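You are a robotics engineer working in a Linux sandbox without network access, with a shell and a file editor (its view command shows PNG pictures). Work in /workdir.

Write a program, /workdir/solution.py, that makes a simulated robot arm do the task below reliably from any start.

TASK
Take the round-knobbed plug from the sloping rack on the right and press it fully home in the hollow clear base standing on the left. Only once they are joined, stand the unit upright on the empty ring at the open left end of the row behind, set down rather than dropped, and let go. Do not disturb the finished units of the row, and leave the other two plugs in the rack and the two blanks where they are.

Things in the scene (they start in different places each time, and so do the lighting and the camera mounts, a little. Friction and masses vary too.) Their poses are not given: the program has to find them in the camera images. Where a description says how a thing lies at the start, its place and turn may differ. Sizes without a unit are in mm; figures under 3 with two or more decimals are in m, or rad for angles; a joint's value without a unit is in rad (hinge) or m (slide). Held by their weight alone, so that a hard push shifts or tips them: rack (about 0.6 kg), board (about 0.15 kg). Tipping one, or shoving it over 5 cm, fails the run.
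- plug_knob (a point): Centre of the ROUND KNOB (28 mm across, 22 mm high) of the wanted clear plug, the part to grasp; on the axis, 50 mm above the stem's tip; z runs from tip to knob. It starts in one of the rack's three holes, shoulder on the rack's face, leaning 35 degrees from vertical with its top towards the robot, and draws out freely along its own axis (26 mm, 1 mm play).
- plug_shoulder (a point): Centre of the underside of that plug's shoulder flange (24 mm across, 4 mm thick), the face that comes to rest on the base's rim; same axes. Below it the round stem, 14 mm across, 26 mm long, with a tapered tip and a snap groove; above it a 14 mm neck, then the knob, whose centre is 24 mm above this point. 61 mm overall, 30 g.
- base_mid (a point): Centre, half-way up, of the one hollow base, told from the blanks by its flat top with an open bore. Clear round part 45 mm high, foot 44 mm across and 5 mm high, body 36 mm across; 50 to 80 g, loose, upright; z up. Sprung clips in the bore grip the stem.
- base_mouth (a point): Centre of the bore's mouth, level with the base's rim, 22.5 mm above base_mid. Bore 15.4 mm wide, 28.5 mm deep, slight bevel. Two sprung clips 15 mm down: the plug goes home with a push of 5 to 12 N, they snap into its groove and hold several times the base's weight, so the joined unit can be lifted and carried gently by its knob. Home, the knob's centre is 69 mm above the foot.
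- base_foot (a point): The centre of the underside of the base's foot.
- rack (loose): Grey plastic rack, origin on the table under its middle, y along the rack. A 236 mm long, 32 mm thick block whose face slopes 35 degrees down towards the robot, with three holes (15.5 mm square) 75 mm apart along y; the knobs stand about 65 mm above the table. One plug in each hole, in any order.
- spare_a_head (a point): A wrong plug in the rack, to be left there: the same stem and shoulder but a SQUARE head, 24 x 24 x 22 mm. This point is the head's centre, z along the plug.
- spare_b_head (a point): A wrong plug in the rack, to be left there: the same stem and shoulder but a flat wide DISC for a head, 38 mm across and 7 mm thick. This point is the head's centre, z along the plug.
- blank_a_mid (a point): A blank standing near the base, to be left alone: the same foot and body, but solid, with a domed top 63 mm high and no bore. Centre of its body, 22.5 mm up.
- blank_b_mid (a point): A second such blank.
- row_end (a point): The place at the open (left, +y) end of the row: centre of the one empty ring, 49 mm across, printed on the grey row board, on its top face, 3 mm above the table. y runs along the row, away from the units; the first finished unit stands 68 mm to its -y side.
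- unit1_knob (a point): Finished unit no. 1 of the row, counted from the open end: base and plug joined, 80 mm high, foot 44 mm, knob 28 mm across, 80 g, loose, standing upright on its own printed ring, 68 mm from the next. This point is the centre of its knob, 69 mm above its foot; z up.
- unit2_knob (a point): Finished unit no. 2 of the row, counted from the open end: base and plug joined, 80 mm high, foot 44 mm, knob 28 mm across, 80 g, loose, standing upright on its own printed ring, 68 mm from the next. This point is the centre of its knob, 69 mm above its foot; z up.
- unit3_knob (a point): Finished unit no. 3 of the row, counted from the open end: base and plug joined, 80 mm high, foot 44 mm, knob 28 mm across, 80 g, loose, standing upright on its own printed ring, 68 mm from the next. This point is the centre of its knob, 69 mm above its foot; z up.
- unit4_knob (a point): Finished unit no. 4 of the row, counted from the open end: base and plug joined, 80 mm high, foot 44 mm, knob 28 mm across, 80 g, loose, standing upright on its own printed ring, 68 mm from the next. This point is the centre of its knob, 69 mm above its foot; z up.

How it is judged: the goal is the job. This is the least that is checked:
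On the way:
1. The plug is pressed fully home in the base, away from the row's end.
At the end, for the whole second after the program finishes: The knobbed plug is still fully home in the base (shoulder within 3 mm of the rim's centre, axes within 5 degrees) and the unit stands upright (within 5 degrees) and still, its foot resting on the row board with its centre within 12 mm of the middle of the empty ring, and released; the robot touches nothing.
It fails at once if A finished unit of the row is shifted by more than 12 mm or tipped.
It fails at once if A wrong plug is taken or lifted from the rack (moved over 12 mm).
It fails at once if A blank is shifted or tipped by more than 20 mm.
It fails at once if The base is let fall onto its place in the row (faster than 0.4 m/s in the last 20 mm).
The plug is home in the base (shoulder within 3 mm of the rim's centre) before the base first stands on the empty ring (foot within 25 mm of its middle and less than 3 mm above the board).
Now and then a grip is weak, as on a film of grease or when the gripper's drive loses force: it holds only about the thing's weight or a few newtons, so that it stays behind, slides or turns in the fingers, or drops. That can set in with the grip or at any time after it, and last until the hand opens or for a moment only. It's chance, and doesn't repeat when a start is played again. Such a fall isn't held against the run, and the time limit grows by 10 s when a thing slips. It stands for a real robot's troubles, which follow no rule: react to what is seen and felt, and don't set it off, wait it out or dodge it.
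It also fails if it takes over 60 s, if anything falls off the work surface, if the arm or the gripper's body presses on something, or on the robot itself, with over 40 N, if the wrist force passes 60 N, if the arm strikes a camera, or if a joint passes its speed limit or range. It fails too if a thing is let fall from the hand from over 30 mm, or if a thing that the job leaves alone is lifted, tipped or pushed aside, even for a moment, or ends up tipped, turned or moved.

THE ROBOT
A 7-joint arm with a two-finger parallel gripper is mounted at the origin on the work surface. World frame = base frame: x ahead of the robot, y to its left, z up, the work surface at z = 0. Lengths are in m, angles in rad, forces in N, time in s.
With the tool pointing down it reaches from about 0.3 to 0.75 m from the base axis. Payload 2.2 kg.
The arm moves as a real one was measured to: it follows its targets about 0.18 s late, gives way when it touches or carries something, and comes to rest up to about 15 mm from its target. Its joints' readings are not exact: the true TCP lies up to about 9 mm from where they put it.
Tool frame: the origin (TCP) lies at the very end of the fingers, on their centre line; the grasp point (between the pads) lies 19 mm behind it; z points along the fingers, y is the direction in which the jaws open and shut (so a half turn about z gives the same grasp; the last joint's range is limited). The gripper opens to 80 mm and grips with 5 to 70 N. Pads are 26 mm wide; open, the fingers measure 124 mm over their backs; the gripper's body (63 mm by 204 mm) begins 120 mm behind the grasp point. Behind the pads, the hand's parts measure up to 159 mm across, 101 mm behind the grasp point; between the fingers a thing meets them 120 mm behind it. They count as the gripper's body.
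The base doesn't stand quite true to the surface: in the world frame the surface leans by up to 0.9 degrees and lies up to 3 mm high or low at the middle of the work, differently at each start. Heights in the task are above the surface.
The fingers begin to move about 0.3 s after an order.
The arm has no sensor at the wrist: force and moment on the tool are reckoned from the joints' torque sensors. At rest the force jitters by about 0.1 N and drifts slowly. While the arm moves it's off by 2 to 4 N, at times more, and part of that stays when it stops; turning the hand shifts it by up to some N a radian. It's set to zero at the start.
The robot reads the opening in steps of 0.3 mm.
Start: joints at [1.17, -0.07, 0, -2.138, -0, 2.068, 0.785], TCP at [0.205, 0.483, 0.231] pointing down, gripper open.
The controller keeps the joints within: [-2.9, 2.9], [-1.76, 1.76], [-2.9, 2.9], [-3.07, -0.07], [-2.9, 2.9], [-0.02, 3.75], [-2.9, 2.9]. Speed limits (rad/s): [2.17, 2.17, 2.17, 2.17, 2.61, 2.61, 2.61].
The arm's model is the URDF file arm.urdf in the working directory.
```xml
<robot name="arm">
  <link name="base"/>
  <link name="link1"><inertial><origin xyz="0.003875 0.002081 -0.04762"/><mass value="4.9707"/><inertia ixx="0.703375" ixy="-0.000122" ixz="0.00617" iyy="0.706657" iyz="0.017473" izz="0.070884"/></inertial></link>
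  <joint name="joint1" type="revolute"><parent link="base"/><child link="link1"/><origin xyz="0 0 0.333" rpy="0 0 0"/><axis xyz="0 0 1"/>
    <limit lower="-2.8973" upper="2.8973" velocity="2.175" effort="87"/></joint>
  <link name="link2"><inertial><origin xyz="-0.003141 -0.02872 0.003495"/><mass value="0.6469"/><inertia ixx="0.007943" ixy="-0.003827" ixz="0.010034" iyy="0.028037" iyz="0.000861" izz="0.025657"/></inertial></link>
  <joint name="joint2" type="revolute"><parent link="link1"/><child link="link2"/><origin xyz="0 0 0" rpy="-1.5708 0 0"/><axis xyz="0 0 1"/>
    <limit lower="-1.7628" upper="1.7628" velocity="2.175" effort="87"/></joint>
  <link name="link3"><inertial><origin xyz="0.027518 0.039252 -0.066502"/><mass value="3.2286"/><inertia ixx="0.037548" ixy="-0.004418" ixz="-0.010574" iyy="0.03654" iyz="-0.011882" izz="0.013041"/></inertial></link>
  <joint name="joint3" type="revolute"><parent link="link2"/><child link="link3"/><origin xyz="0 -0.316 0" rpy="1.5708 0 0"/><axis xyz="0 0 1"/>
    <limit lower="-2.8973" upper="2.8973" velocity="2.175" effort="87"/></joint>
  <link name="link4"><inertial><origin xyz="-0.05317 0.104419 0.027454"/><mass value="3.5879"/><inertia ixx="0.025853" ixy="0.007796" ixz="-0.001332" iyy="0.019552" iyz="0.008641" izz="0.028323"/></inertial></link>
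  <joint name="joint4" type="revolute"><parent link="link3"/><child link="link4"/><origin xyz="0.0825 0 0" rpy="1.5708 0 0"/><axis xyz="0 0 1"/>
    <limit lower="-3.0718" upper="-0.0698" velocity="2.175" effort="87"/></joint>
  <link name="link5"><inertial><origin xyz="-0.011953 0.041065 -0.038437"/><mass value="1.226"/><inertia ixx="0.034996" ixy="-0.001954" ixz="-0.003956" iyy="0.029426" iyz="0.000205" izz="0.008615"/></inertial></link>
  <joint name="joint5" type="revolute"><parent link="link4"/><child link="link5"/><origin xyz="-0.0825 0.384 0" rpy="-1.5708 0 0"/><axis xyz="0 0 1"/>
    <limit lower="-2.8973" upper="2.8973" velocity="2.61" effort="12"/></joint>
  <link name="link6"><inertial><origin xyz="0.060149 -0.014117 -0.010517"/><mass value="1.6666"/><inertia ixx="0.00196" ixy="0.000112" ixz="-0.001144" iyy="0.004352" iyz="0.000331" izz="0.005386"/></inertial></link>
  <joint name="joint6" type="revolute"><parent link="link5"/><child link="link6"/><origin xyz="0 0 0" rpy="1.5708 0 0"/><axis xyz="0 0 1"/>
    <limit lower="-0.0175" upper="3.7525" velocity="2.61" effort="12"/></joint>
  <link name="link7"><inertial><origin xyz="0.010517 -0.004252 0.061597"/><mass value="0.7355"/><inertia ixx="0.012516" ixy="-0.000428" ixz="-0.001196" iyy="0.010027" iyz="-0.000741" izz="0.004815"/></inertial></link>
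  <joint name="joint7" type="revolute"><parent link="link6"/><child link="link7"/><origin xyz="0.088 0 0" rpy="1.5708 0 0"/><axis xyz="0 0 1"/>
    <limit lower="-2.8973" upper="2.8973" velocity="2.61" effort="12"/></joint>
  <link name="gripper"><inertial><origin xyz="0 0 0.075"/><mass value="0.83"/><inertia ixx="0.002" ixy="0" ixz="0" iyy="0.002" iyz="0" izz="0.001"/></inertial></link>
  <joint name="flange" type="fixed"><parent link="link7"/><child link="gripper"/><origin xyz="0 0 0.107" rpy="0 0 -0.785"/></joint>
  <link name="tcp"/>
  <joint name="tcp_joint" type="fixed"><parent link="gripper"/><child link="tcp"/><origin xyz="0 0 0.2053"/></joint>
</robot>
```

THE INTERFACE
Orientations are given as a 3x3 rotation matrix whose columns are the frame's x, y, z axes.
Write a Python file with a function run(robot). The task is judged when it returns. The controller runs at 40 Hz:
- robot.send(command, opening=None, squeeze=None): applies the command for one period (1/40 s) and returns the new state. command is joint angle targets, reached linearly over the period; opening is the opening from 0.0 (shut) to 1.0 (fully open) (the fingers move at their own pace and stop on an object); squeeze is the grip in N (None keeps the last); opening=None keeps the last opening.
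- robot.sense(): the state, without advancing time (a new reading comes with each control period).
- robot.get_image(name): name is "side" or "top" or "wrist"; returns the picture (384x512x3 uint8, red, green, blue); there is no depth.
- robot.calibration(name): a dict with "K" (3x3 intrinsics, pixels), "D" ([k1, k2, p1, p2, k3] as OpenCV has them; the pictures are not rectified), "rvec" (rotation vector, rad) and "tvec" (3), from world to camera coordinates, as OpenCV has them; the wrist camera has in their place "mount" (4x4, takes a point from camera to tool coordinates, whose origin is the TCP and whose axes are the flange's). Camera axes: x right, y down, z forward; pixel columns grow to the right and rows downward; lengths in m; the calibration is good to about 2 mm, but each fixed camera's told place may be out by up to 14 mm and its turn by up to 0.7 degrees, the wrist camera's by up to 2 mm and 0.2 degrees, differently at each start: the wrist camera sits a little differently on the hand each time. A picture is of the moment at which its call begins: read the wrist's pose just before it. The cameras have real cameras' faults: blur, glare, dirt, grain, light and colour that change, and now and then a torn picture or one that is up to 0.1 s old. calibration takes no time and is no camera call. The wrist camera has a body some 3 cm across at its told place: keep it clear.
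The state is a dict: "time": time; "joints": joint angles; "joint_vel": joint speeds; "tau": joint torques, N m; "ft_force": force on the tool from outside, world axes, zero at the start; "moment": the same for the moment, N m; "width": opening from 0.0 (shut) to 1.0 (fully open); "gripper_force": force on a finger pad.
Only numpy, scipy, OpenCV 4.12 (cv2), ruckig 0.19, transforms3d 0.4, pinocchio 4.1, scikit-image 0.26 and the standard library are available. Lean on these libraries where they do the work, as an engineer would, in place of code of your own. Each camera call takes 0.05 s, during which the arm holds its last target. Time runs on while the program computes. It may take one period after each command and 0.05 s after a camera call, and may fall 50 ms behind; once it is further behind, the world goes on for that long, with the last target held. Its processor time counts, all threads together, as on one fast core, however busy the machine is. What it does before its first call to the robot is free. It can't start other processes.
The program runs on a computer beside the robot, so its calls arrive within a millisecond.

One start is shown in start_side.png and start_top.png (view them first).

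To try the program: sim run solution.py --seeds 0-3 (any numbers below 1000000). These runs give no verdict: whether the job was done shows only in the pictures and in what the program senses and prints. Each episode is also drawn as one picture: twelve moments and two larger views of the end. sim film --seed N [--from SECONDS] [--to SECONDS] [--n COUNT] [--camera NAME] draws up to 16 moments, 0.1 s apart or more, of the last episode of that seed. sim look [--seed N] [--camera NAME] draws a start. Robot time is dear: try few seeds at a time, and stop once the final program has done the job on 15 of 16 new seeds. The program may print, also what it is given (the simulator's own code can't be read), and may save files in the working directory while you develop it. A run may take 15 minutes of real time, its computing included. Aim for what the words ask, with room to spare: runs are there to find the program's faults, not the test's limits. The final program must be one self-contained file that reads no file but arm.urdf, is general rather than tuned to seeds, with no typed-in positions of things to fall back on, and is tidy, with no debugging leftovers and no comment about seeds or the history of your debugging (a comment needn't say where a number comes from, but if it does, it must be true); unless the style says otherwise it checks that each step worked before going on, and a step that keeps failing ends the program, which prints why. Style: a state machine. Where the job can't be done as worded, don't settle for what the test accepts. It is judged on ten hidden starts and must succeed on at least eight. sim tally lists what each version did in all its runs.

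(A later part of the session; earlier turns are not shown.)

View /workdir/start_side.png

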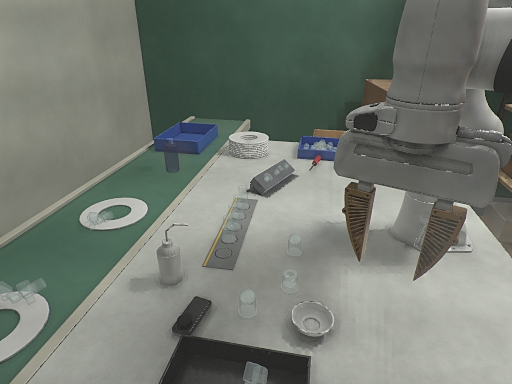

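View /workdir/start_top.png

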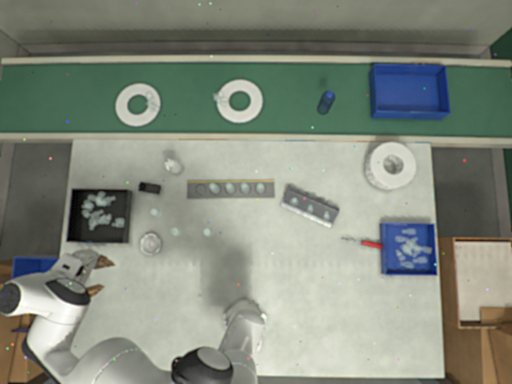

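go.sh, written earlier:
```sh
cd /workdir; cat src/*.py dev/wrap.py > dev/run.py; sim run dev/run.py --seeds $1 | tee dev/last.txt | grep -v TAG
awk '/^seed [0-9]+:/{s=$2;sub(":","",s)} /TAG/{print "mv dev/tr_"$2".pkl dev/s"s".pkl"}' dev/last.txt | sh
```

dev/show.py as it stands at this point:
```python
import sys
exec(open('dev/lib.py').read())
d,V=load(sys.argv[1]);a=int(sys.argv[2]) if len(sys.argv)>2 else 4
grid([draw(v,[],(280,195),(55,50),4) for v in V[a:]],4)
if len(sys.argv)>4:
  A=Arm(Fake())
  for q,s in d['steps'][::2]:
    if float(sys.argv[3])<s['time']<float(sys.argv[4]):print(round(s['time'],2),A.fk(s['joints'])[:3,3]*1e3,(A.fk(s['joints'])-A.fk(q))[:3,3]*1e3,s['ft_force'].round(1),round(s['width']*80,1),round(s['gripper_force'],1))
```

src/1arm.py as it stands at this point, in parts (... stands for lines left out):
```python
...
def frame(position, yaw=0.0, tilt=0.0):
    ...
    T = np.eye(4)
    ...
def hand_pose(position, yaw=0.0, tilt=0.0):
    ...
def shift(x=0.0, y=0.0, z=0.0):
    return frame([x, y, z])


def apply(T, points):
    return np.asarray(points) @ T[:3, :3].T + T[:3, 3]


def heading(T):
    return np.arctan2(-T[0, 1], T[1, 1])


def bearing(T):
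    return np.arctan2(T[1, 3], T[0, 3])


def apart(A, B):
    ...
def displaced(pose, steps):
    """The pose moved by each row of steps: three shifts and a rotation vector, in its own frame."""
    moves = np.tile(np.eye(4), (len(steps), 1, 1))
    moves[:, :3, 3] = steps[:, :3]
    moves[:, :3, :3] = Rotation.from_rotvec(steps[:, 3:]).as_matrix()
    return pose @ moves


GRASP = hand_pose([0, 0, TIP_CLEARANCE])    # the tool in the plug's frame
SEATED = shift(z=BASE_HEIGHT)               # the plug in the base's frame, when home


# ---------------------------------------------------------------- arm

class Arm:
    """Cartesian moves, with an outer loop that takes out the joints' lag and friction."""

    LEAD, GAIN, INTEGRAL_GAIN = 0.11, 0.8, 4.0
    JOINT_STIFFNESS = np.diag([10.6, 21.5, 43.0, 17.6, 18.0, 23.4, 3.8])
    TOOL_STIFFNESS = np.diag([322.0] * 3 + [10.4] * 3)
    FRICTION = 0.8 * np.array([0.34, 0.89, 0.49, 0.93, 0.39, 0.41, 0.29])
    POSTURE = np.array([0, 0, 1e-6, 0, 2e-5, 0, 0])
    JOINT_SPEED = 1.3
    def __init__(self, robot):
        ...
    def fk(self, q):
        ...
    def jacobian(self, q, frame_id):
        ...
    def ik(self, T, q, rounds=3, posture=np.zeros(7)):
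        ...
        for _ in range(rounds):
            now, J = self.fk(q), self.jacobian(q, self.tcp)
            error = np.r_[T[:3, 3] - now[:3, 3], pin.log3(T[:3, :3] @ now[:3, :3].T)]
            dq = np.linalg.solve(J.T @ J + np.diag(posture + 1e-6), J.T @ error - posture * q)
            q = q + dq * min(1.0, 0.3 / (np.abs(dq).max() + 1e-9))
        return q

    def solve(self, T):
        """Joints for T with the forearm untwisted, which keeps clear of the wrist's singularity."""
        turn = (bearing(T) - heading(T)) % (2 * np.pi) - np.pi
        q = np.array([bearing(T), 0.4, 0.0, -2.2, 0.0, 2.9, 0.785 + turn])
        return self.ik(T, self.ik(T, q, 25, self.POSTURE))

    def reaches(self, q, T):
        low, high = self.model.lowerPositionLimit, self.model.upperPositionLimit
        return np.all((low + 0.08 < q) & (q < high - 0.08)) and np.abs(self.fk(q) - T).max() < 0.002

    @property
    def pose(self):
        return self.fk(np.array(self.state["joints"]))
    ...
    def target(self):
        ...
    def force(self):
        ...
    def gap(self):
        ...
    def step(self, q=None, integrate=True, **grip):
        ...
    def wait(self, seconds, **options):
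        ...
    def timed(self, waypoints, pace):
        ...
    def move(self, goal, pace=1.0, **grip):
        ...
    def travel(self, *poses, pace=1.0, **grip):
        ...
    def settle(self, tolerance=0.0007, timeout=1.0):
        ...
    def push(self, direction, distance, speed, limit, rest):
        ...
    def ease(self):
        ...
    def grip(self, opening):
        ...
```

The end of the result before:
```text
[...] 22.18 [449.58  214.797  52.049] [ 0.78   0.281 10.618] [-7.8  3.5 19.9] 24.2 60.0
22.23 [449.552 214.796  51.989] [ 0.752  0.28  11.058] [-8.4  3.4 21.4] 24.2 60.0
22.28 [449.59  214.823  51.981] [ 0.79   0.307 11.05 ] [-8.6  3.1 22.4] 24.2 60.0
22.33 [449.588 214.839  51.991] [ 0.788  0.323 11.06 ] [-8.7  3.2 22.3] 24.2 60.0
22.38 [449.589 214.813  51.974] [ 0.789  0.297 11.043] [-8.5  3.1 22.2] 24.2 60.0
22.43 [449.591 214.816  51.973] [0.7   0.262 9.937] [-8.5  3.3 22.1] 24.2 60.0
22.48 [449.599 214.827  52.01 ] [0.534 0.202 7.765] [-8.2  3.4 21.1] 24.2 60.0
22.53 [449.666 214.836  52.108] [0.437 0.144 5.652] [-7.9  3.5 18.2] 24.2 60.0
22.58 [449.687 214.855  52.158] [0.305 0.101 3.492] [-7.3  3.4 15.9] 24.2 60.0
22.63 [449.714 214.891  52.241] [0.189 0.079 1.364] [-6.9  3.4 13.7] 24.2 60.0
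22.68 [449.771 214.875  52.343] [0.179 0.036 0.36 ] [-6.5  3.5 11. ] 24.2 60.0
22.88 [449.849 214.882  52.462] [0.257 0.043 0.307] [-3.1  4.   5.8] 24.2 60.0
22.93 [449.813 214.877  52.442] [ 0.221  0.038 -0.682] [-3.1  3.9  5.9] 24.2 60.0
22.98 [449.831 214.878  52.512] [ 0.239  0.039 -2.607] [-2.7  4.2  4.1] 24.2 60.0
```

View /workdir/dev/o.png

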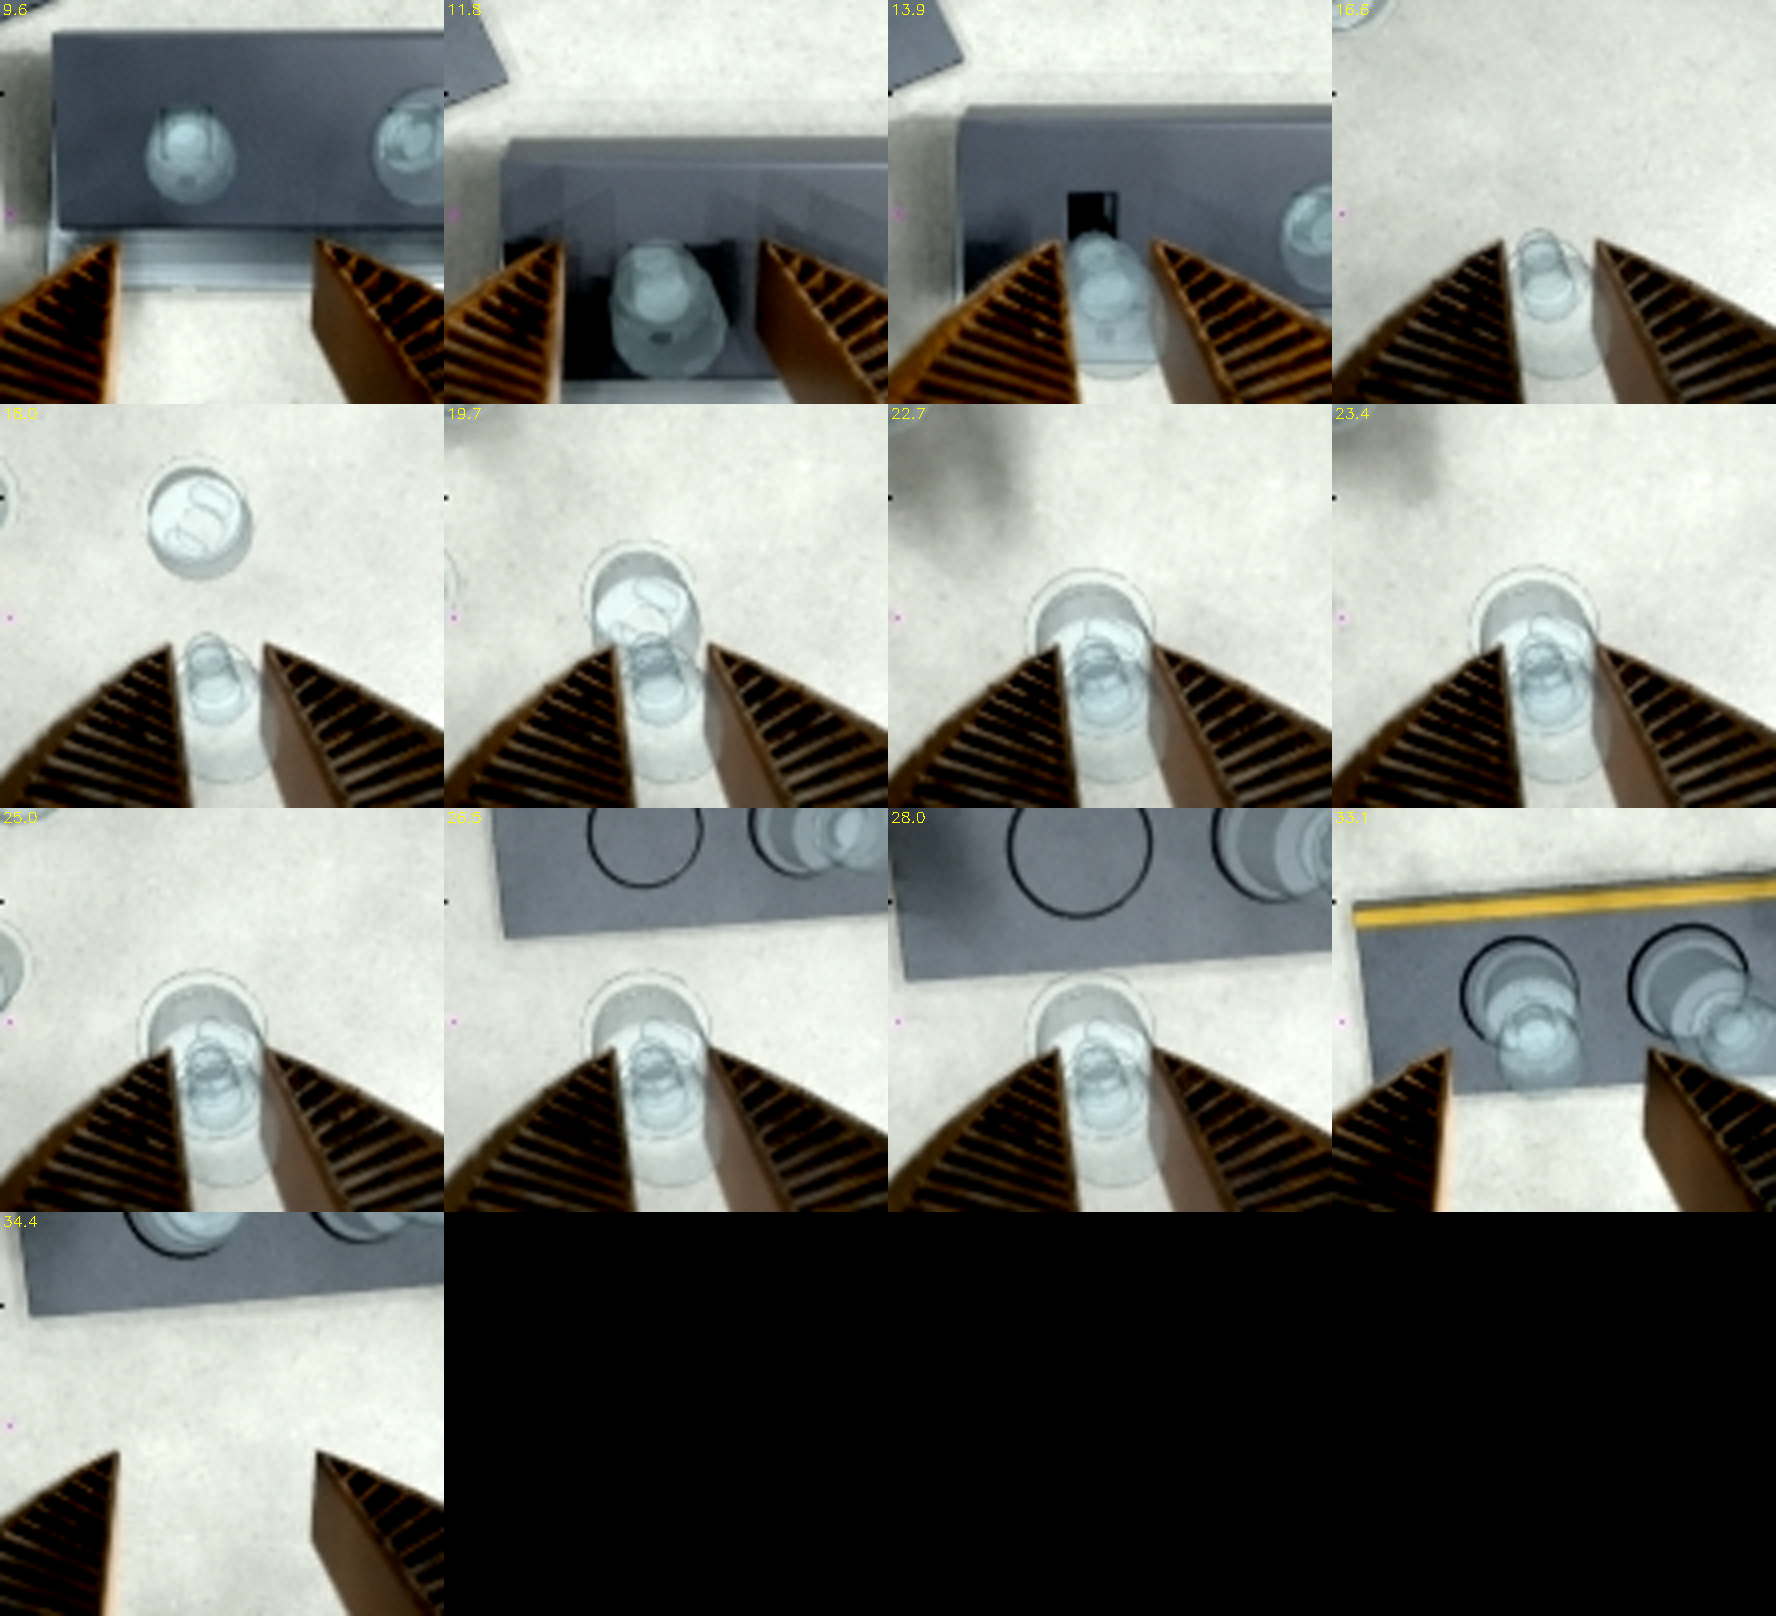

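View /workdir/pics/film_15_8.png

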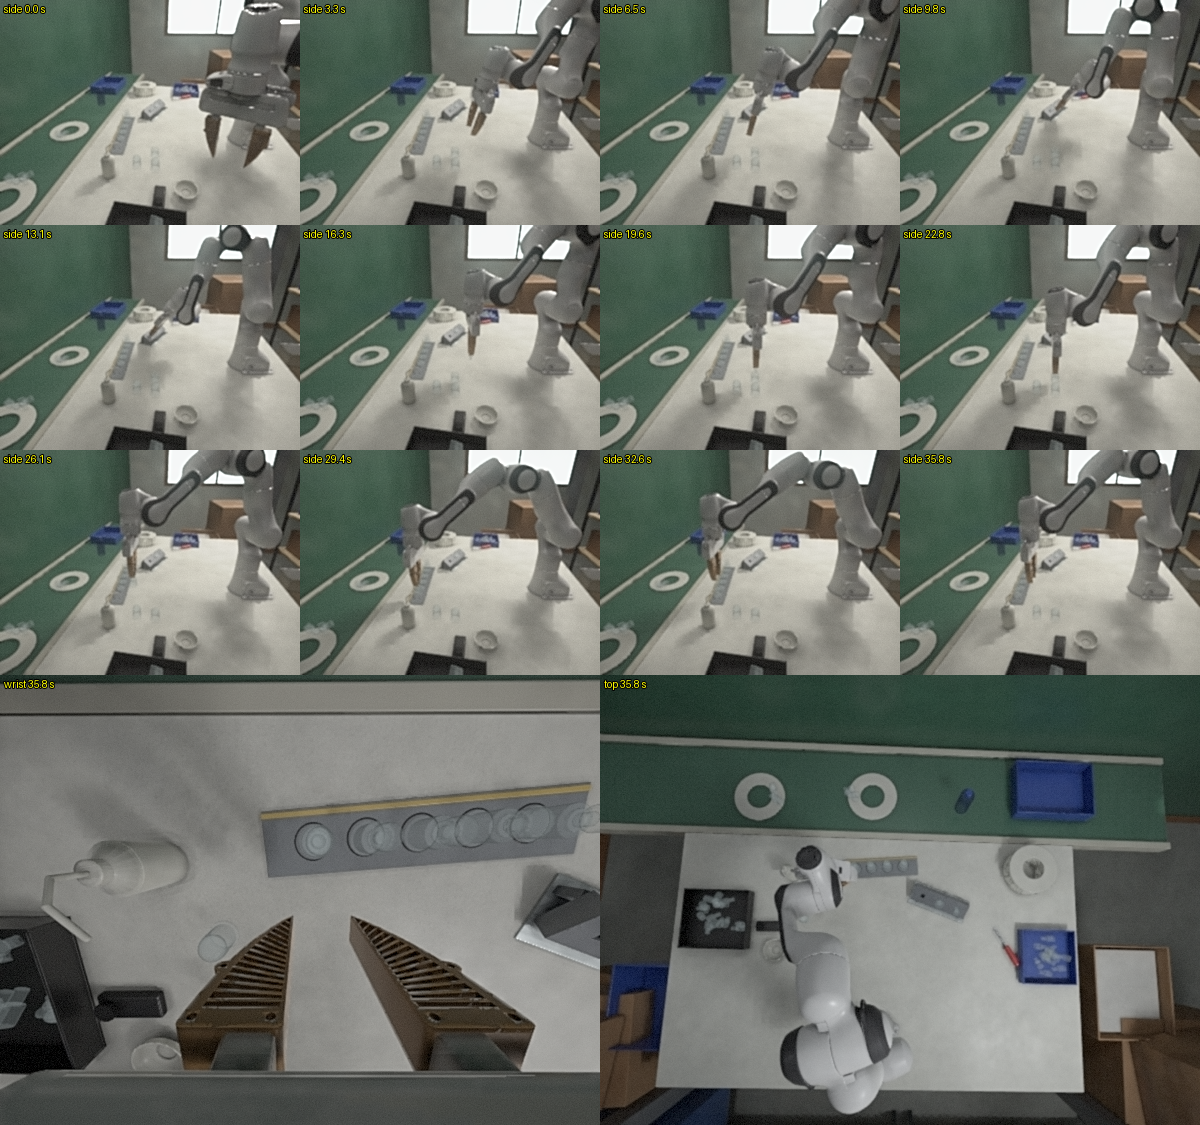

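```bash
cd /workdir; cat > dev/t_hand.py <<'E'
exec(open('dev/lib.py').read())
d,V=load(8);o=[]
def plug(e):return np.concatenate([cylinder(e,.014,.013,.035),cylinder(e,.012,0,.004),wall(e,.007,-.022,0),arc(.005,-.026)])
def fld(v,cue,r=24,Z=9):
    f=getattr(v,cue)[220-r:221+r,280-r:281+r];return cv2.cvtColor(cv2.resize(np.hypot(f[...,0],f[...,1])*350,None,fx=Z,fy=Z,interpolation=2).clip(0,255).astype('u1'),8)
for k in (6,7,8,11):
    v=V[k];T=v.tool@np.linalg.inv(GRASP)
    o+=[draw(v,[],(280,220),24,9),draw(v,[(plug,T)],(280,220),24,9),fld(v,'lines'),fld(v,'edges')]
grid(o,4)
E
python dev/t_hand.py; sh dev/go.sh 0-3
```

View /workdir/dev/o.png

```text
seed 0: ran (36.78 s, 0.55 s of it while the program computed)
  peaks (forces smoothed over 0.04 s; joint_speed as a share of its limit): {'wrist_N': 22.84, 'joint_speed': 0.79}
  printed:
      0.4 mount [-1.7  0.   0. ] 0.865
      5.5 ring [633.3 260.2   6.6] 0.891
      5.9 base [569.7 371.6   7. ] [ 0.176 -0.016 -0.034]
      7.8 rack [ 604.5 -269.3   49.4] 0.914 0 [[0.33, 0.2, 0.19], [0.42, 0.4, 0.29], [0.23, 0.22, 0.67]]
      9.6 rack [ 607.3 -265.5   48.1] 0.969 0 [[1.08, 0.62, 0.52], [0.95, 1.0, 0.71], [0.45, 0.42, 1.46]]
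     12.4 gap [ 641.7 -198.5   54.5] 0.024 [ 2.581 -6.433  2.463]
     18.3 base [571.7 367.2   8. ] 0.538
     21.0 entered [-0.1 -0.2 18.3] False
     23.1 pressed [ 1.5  0.8 -2.5] True [-4.454 -3.249 22.191]
     27.9 ring [634.5 254.1   9. ] 0.843
     31.6 down [ 0.7 -0.3 -0.6] True
seed 1: ran (36.23 s, 0.8 s of it while the program computed)
  peaks (forces smoothed over 0.04 s; joint_speed as a share of its limit): {'wrist_N': 20.94, 'joint_speed': 0.59}
  printed:
      0.6 mount [-1.5 -2.   0. ] 0.881
      5.8 ring [691.9 176.7   2.3] 0.849
      6.1 base [596.1 190.    0.7] [-0.023 -0.043  0.15 ]
      8.0 rack [ 625.8 -306.6   48.1] 0.875 1 [[0.3, 0.38, 0.22], [0.6, 0.37, 0.37], [0.15, 0.14, 0.8]]
      9.8 rack [ 629.4 -302.4   45.8] 0.984 1 [[0.6, 0.76, 0.32], [1.36, 0.8, 0.68], [0.55, 0.39, 1.67]]
     12.7 gap [ 625.7 -301.9   52. ] 0.024 [-5.841  0.223 -1.679]
     18.3 base [ 5.966e+02  1.848e+02 -2.000e-01] 0.557
     21.0 entered [ 0.4  0.4 19.2] False
     22.8 pressed [ 0.7  0.7 -1.4] True [-5.003  0.825 22.204]
     27.3 ring [693.  170.7   3.7] 0.82
     31.0 down [ 0.2  0.1 -2.4] True
seed 2: ran (36.73 s, 0.63 s of it while the program computed)
  peaks (forces smoothed over 0.04 s; joint_speed as a share of its limit): {'wrist_N': 22.1, 'joint_speed': 0.73}
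  printed:
      0.4 mount [-2.7 -0.2  0. ] 0.85
      5.5 ring [657.3 158.9   3.1] 0.968
      5.9 base [464.3 303.3   4.1] [ 0.134 -0.005 -0.037]
      7.9 rack [ 557.8 -342.1   44.7] 0.833 0 [[0.45, 0.29, 0.2], [0.31, 0.17, 0.77], [0.26, 0.32, 0.22]]
      9.8 rack [ 562.1 -338.3   44. ] 0.975 0 [[1.07, 0.66, 0.36], [0.71, 0.41, 1.57], [0.58, 0.79, 0.38]]
     12.7 gap [ 602.4 -274.8   50.5] 0.024 [-2.478 -2.015 -0.078]
     18.2 base [466.  300.6   3.7] 0.611
     20.9 entered [ 0.1  0.4 18.5] False
     22.9 pressed [ 2.2  0.2 -3. ] True [-3.769 -4.17  22.604]
     27.6 ring [656.4 153.9   4.7] 0.879
     31.7 down [ 0.7 -0.6 -0.6] True
seed 3: ran (38.91 s, 0.63 s of it while the program computed)
  peaks (forces smoothed over 0.04 s; joint_speed as a share of its limit): {'wrist_N': 24.23, 'joint_speed': 0.59}
  printed:
      0.5 mount [-1.3 -0.5  0. ] 0.767
      5.8 ring [660.1 282.6   5.4] 0.932
      6.1 base [ 4.043e+02  2.870e+02 -2.000e-01] [ 0.003 -0.054  0.132]
      8.1 rack [ 473.3 -259.8   43.6] 0.829 2 [[0.2, 0.29, 0.24], [0.14, 0.07, 0.75], [0.46, 0.22, 0.25]]
     10.9 rack [ 477.6 -256.5   45.7] 1.005 2 [[0.52, 0.68, 0.43], [0.63, 0.29, 1.43], [1.17, 0.61, 0.44]]
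     13.8 gap [ 444.9 -324.8   51.8] 0.024 [-1.918 -3.481 -1.43 ]
     21.0 base [405.6 285.1  -0.5] 0.558
     23.7 entered [ 0.3  0.5 18.2] False
     25.4 pressed [1.1 0.4 0.1] True [-7.237 -2.768 23.009]
     29.8 ring [662.3 276.5   6.5] 0.882
     33.4 down [ 0.3 -0.4  1.1] True
seed 0 drawn, picture: /workdir/pics/film_19_0.png
seed 1 drawn, picture: /workdir/pics/film_19_1.png
seed 2 drawn, picture: /workdir/pics/film_19_2.png
seed 3 drawn, picture: /workdir/pics/film_19_3.png
4 run
```

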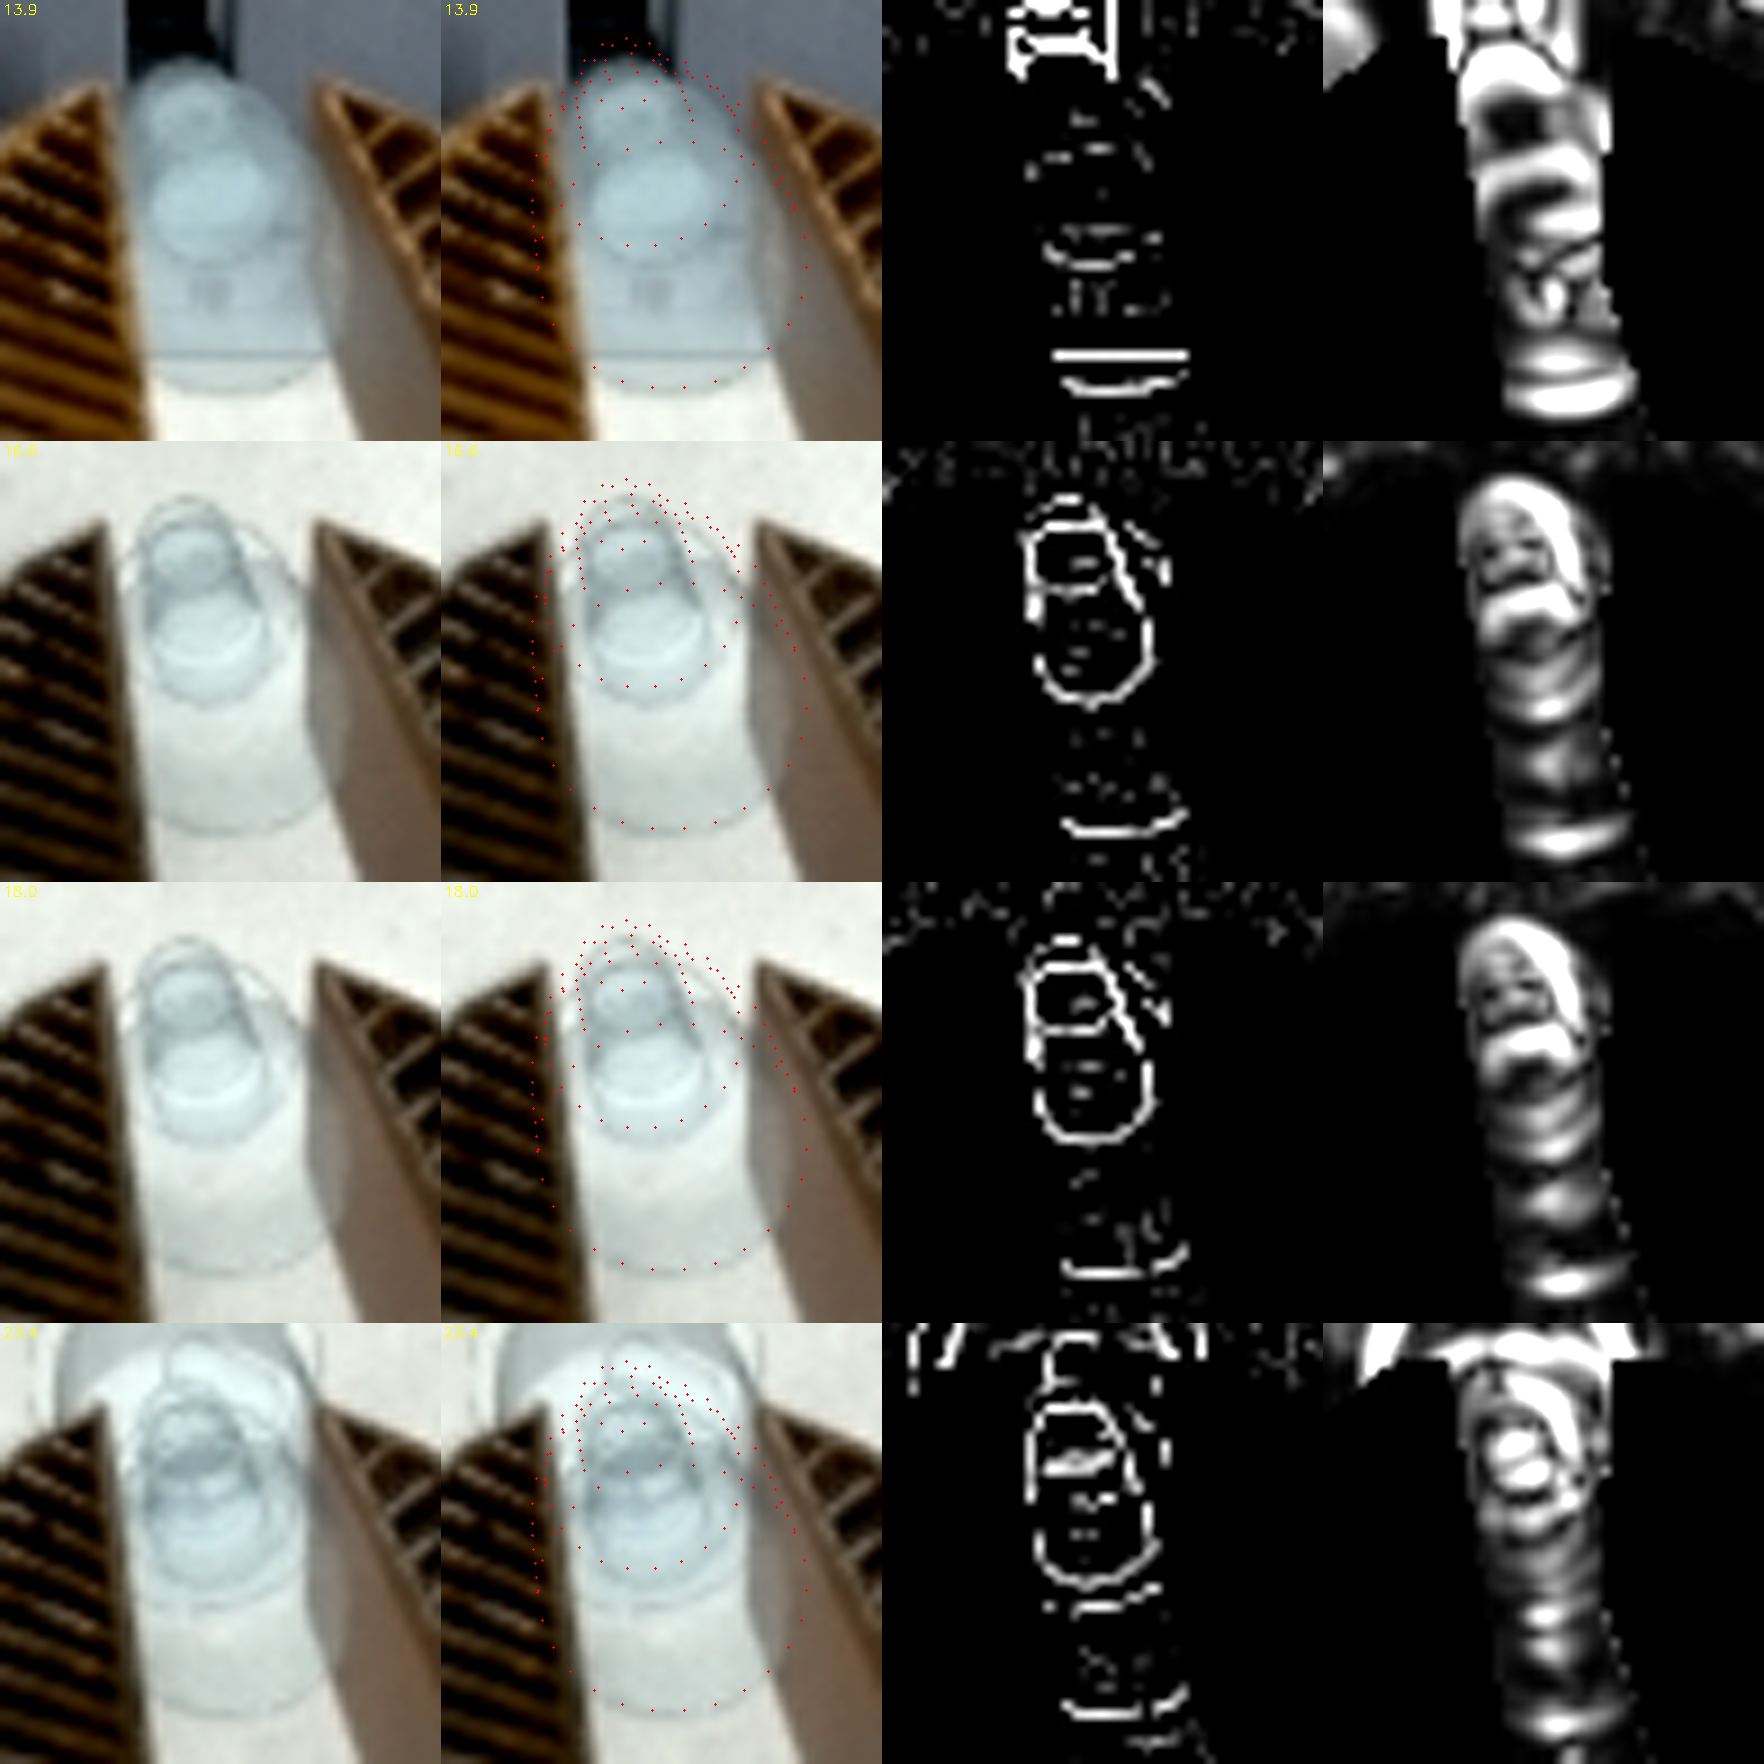

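```bash
cd /workdir; cat > dev/t_hand.py <<'E'
exec(open('dev/lib.py').read())
i=.0007
def plug(e):return np.concatenate([wall(e,.014-i,.013,.035),far_arc(e,.014-i,.035),wall(e,.007-i,-.021,.013),far_arc(e,.007-i,.013)])
o=[];zs=np.arange(-.034,.042,.001);rs=np.arange(.002,.016,.0005);A=np.zeros((2,len(zs),len(rs)))
for s in (8,0,1,2,3):
    d,V=load(s);W=V[7:9]
    for v in W:v.camera=np.linalg.inv(v.tool)@v.camera
    H=np.linalg.inv(GRASP);T,sc=refine(W,plug,H,'outlines',x=.0007,y=.0004,pitch=.02)
    D=GRASP@T;print(s,sc,D[:3,3]*1e3,np.degrees(D[0,2]),apply(D,[0,0,-.026])*1e3)
    o+=[draw(W[0],[],(280,220),24,7),draw(W[0],[(plug,T)],(280,220),24,7)]
    for k,f in enumerate((near_arc,far_arc)):
        for j,r in enumerate(rs):A[k,:,j]+=clarity(W,lambda e:f(e,r,0),[T@shift(z=z) for z in zs],'lines')/5
for k in (0,1):
    im=cv2.applyColorMap(cv2.resize(np.clip(A[k,::-1]*900,0,255).astype('u1'),(343,343),interpolation=0),cv2.COLORMAP_JET)
    for r in (6.3,11.3,13.3):x=int((r-1.75)/14*343);cv2.line(im,(x,0),(x,999),(255,255,255))
    for z in (-26,-21,0,13,35):y=int((41.5-z)/76*343);cv2.line(im,(0,y),(999,y),(255,255,255))
    o.append(im)
grid(o,4)
E
python dev/t_hand.py
```

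View /workdir/dev/o.png

```text
8 0.32228394779562525 [-1.548  0.175 -0.007] 1.020669175217339 [ -2.011   0.175 -26.003]
0 0.2723714340476649 [-0.94   0.283  0.   ] 0.1925936705684964 [ -1.027   0.283 -26.   ]
1 0.2747434866664691 [-1.63   0.084  0.006] 1.0291716541285203 [ -2.097   0.084 -25.99 ]
2 0.27746310207453995 [-1.44  -0.043  0.006] 1.797439193530958 [ -2.256  -0.043 -25.981]
3 0.3206527005873329 [-0.803  0.145 -0.004] -1.1122119599640328 [ -0.298   0.145 -26.   ]
```

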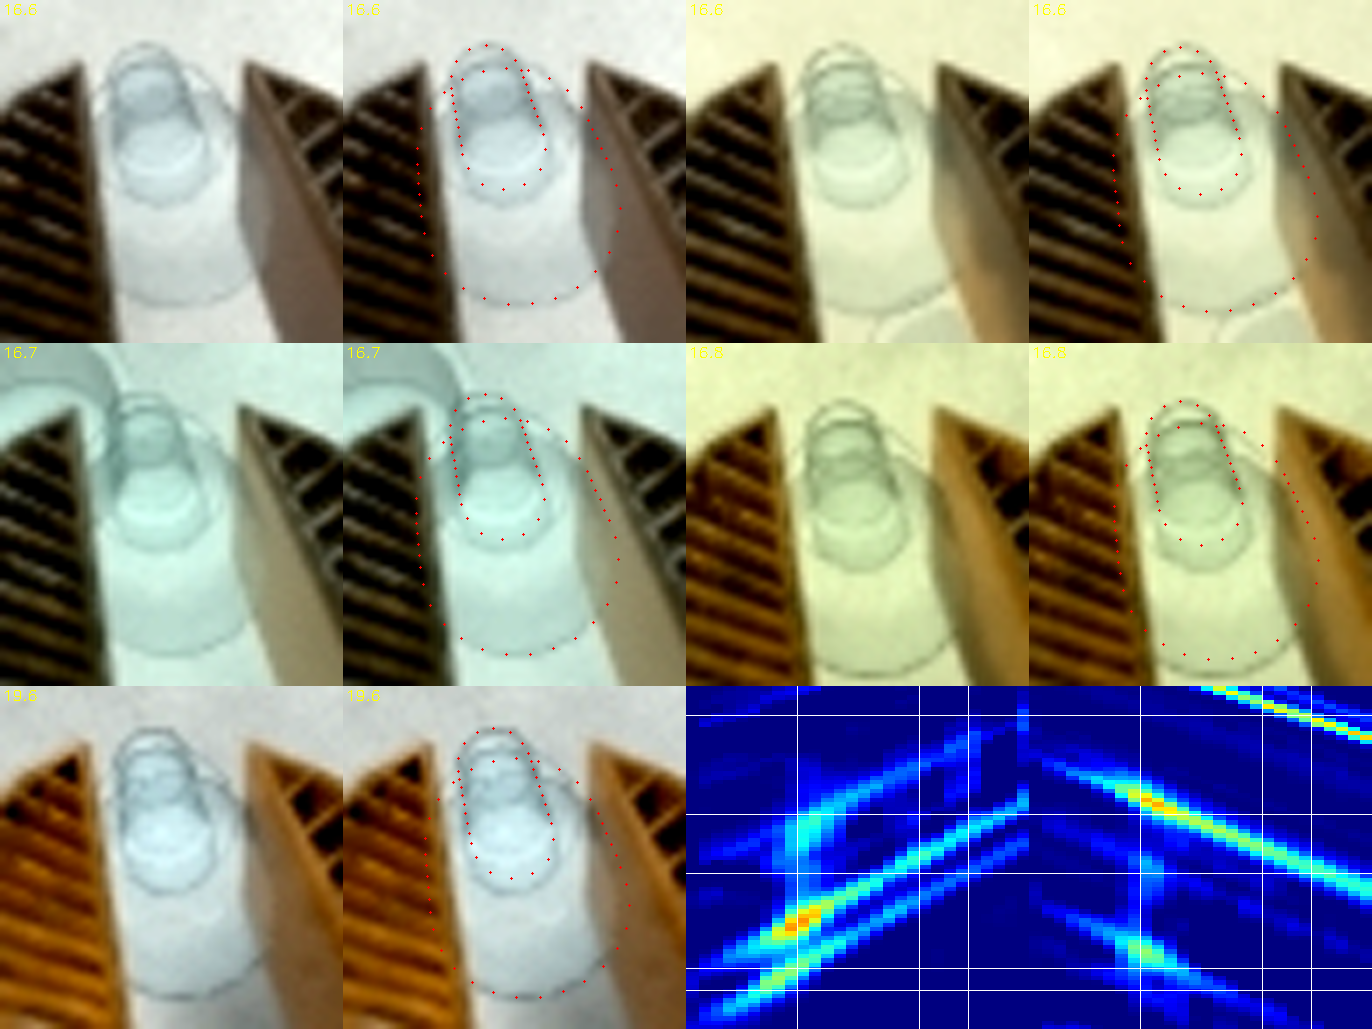

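```bash
cd /workdir; cat > dev/kin3.py <<'E'
exec(open('dev/lib.py').read())
a=Arm(Fake())
def sv(q):return np.linalg.svd(np.diag([1,1,1,.3,.3,.3])@a.jacobian(q,a.tcp),compute_uv=0)[-1]
def t(p,dy,tilt):
    T=hand_pose(p,np.arctan2(p[1],p[0])+dy,tilt);q=a.solve(T);print(p,dy,tilt,a.reaches(q,T),q,round(sv(q),3))
for dy in (-1.9,-1.4,-.9):
  for z in (.012,.07):t([.43,-.03,z],dy,.785)
t([.5,.2,.012],-1.4,.785)
for p in ([.39,.15,.06],[.4,.29,.13],[.58,.39,.06],[.6,.19,.06],[.33,.1,.13]):t(p,-1.4,-.785);t(p,1.4,.5);t(p,0,-.2)
for p in ([.3,0,.125],[.27,0,.125],[.72,.29,.055],[.72,.29,.14],[.74,.3,.14]):t(p,0,0)
E
python dev/kin3.py
```

```text
[0.43, -0.03, 0.012] -1.9 0.785 False [ 1.207  0.729 -0.917 -2.19  -0.034  2.136  3.055] 0.113
[0.43, -0.03, 0.07] -1.9 0.785 False [ 1.356  0.668 -1.09  -2.206 -0.039  2.04   2.995] 0.106
[0.43, -0.03, 0.012] -1.4 0.785 True [ 1.619  0.797 -1.143 -2.533 -0.007  2.572  2.752] 0.123
[0.43, -0.03, 0.07] -1.4 0.785 True [ 1.801  0.76  -1.357 -2.558 -0.002  2.465  2.663] 0.113
[0.43, -0.03, 0.012] -0.9 0.785 True [ 1.79   0.856 -1.195 -2.853  0.013  3.14   2.456] 0.117
[0.43, -0.03, 0.07] -0.9 0.785 True [ 2.026  0.792 -1.473 -2.899  0.019  3.003  2.332] 0.107
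[0.5, 0.2, 0.012] -1.4 0.785 True [ 1.755  0.897 -1.028 -2.204 -0.017  2.499  2.664] 0.119
[0.39, 0.15, 0.06] -1.4 -0.785 True [-1.238  0.693  1.186 -2.355  0.025  2.19   1.803] 0.107
[0.39, 0.15, 0.06] 1.4 0.5 True [-1.542  0.499  1.551 -2.667 -0.012  2.587 -0.942] 0.08
[0.39, 0.15, 0.06] 0 -0.2 True [ 0.367  0.055 -0.    -2.453 -0.     2.307  0.785] 0.136
[0.4, 0.29, 0.13] -1.4 -0.785 True [-0.86   0.726  1.229 -2.099  0.037  2.022  1.933] 0.103
[0.4, 0.29, 0.13] 1.4 0.5 True [-1.153  0.499  1.557 -2.407  0.     2.388 -0.835] 0.082
[0.4, 0.29, 0.13] 0 -0.2 True [ 0.627  0.128 -0.    -2.138 -0.     2.065  0.785] 0.124
[0.58, 0.39, 0.06] -1.4 -0.785 True [-0.111  1.156  0.754 -1.089  0.038  1.762  1.957] 0.056
[0.58, 0.39, 0.06] 1.4 0.5 True [-0.149  0.796  0.696 -1.634  0.031  2.279 -0.843] 0.093
[0.58, 0.39, 0.06] 0 -0.2 True [ 0.592  0.859 -0.    -1.163 -0.     1.822  0.785] 0.063
[0.6, 0.19, 0.06] -1.4 -0.785 True [-0.627  0.978  0.845 -1.539  0.039  1.944  1.924] 0.087
[0.6, 0.19, 0.06] 1.4 0.5 True [-0.646  0.666  0.838 -1.944  0.032  2.397 -0.867] 0.104
[0.6, 0.19, 0.06] 0 -0.2 True [ 0.307  0.605 -0.    -1.604 -0.     2.009  0.785] 0.094
[0.33, 0.1, 0.13] -1.4 -0.785 True [-1.848  0.685  1.637 -2.558 -0.014  2.058  1.869] 0.094
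[0.33, 0.1, 0.13] 1.4 0.5 True [-2.302  0.679  2.152 -2.841 -0.08   2.349 -0.86 ] 0.101
[0.33, 0.1, 0.13] 0 -0.2 True [ 0.294 -0.298  0.    -2.632 -0.     2.134  0.785] 0.144
[0.3, 0, 0.125] 0 0 True [-0.    -0.659  0.    -2.964 -0.     2.305  0.785] 0.136
[0.27, 0, 0.125] 0 0 False [-0.    -0.802  0.    -3.045 -0.     2.243  0.785] 0.12
[0.72, 0.29, 0.055] 0 0 True [ 0.383  0.945 -0.    -1.052 -0.     1.997  0.785] 0.054
[0.72, 0.29, 0.14] 0 0 True [ 0.383  0.878 -0.    -0.952 -0.     1.831  0.785] 0.045
[0.74, 0.3, 0.14] 0 0 True [ 0.385  1.156  0.    -0.455 -0.     1.611  0.785] 0.001
```

```bash
cd /workdir; python - <<'E'
s=open('src/1arm.py').read()
s=s.replace("    POSTURE = np.array([0, 0, 1e-6, 0, 2e-5, 0, 0])\n","    ELBOW_UPRIGHT = np.array([0, 0, 2e-5, 0, 1e-6, 0, 0])\n    FOREARM_UNTWISTED = np.array([0, 0, 1e-6, 0, 2e-5, 0, 0])\n")
i=s.index('    def solve');j=s.index('    def reaches')
s=s[:i]+'''    def solve(self, T):
        """Joints for T. Fingers that point outwards bring the wrist near a singularity: then the elbow swings."""
        outwards = T[:2, 2] @ T[:2, 3] / np.linalg.norm(T[:2, 3])
        posture = self.FOREARM_UNTWISTED if outwards > 0.2 else self.ELBOW_UPRIGHT
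        q = np.array([bearing(T), 0.4, 0.0, -2.2, 0.0, 2.6 + outwards / 2, 0.785 + wrap(bearing(T) - heading(T))])
        return self.ik(T, self.ik(T, q, 25, posture))

'''+s[j:]
s=s.replace('''def heading(T):
    return np.arctan2(-T[0, 1], T[1, 1])
''','''def wrap(angle):
    return (angle + np.pi) % (2 * np.pi) - np.pi


def heading(T):
    """The yaw of a frame or of a hand pose."""
    return np.arctan2(T[1, 0], T[0, 0])
''')
open('src/1arm.py','w').write(s)
E
sed -i 's/(-1.9,-1.4,-.9)/(-1.9,-1.57,-1.3,1.3,1.57,1.9,2.3)/' dev/kin3.py; python dev/kin3.py
```

```text
[0.43, -0.03, 0.012] -1.9 0.785 False [ 0.3    0.461 -0.013 -2.153 -0.629  1.969  3.487] 0.128
[0.43, -0.03, 0.07] -1.9 0.785 False [ 0.305  0.333 -0.008 -2.17  -0.602  1.875  3.425] 0.131
[0.43, -0.03, 0.012] -1.57 0.785 False [ 0.344  0.353 -0.013 -2.351 -0.866  2.126  3.448] 0.131
[0.43, -0.03, 0.07] -1.57 0.785 False [ 0.351  0.206 -0.007 -2.378 -0.81   2.039  3.352] 0.136
[0.43, -0.03, 0.012] -1.3 0.785 False [ 0.345  0.265 -0.011 -2.507 -1.113  2.249  3.448] 0.123
[0.43, -0.03, 0.07] -1.3 0.785 False [ 0.353  0.097 -0.004 -2.546 -1.019  2.179  3.312] 0.131
[0.43, -0.03, 0.012] 1.3 0.785 True [-0.485  0.265  0.011 -2.507  1.113  2.249 -1.878] 0.123
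[0.43, -0.03, 0.07] 1.3 0.785 True [-0.493  0.097  0.004 -2.546  1.019  2.179 -1.742] 0.131
[0.43, -0.03, 0.012] 1.57 0.785 True [-0.483  0.353  0.013 -2.351  0.866  2.126 -1.878] 0.131
[0.43, -0.03, 0.07] 1.57 0.785 True [-0.491  0.206  0.007 -2.378  0.81   2.039 -1.782] 0.136
[0.43, -0.03, 0.012] 1.9 0.785 True [-0.439  0.461  0.013 -2.153  0.629  1.969 -1.917] 0.128
[0.43, -0.03, 0.07] 1.9 0.785 True [-0.444  0.333  0.008 -2.17   0.602  1.875 -1.855] 0.131
[0.43, -0.03, 0.012] 2.3 0.785 True [-0.343  0.579  0.01  -1.929  0.402  1.794 -2.016] 0.118
[0.43, -0.03, 0.07] 2.3 0.785 True [-0.347  0.467  0.007 -1.939  0.393  1.697 -1.98 ] 0.121
[0.5, 0.2, 0.012] -1.4 0.785 False [ 0.735  0.487 -0.02  -2.13  -0.985  2.165  3.285] 0.122
[0.39, 0.15, 0.06] -1.4 -0.785 True [-0.042  0.269  0.008 -2.309  0.701  1.976  1.297] 0.135
[0.39, 0.15, 0.06] 1.4 0.5 True [ 0.117 -0.009 -0.    -2.614  0.781  2.396 -1.507] 0.115
[0.39, 0.15, 0.06] 0 -0.2 True [ 0.367  0.055 -0.    -2.453 -0.     2.307  0.785] 0.136
[0.4, 0.29, 0.13] -1.4 -0.785 True [ 0.255  0.296  0.008 -2.056  0.675  1.816  1.467] 0.126
[0.4, 0.29, 0.13] 1.4 0.5 True [ 0.389  0.017  0.001 -2.369  0.653  2.235 -1.303] 0.128
[0.4, 0.29, 0.13] 0 -0.2 True [ 0.627  0.128 -0.    -2.138 -0.     2.065  0.785] 0.124
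[0.58, 0.39, 0.06] -1.4 -0.785 True [ 0.295  1.014  0.026 -1.057  0.67   1.644  1.705] 0.058
[0.58, 0.39, 0.06] 1.4 0.5 True [ 0.401  0.661  0.02  -1.605  0.603  2.17  -1.161] 0.097
[0.58, 0.39, 0.06] 0 -0.2 True [ 0.592  0.859 -0.    -1.163 -0.     1.822  0.785] 0.063
[0.6, 0.19, 0.06] -1.4 -0.785 True [-0.008  0.759  0.021 -1.502  0.686  1.781  1.571] 0.092
[0.6, 0.19, 0.06] 1.4 0.5 True [ 0.107  0.477  0.017 -1.908  0.659  2.261 -1.259] 0.111
[0.6, 0.19, 0.06] 0 -0.2 True [ 0.307  0.605 -0.    -1.604 -0.     2.009  0.785] 0.094
[0.33, 0.1, 0.13] -1.4 -0.785 True [-0.189 -0.049 -0.001 -2.516  0.624  1.859  1.328] 0.144
[0.33, 0.1, 0.13] 1.4 0.5 True [-0.039 -0.404 -0.013 -2.806  0.621  2.207 -1.385] 0.14
[0.33, 0.1, 0.13] 0 -0.2 True [ 0.294 -0.298  0.    -2.632 -0.     2.134  0.785] 0.144
[0.3, 0, 0.125] 0 0 True [-0.    -0.659  0.    -2.964 -0.     2.305  0.785] 0.136
[0.27, 0, 0.125] 0 0 False [-0.    -0.802  0.    -3.045 -0.     2.243  0.785] 0.12
[0.72, 0.29, 0.055] 0 0 True [ 0.383  0.945 -0.    -1.052 -0.     1.997  0.785] 0.054
[0.72, 0.29, 0.14] 0 0 True [ 0.383  0.878 -0.    -0.952 -0.     1.831  0.785] 0.045
[0.74, 0.3, 0.14] 0 0 True [ 0.385  1.143  0.    -0.479 -0.     1.621  0.785] 0.001
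```

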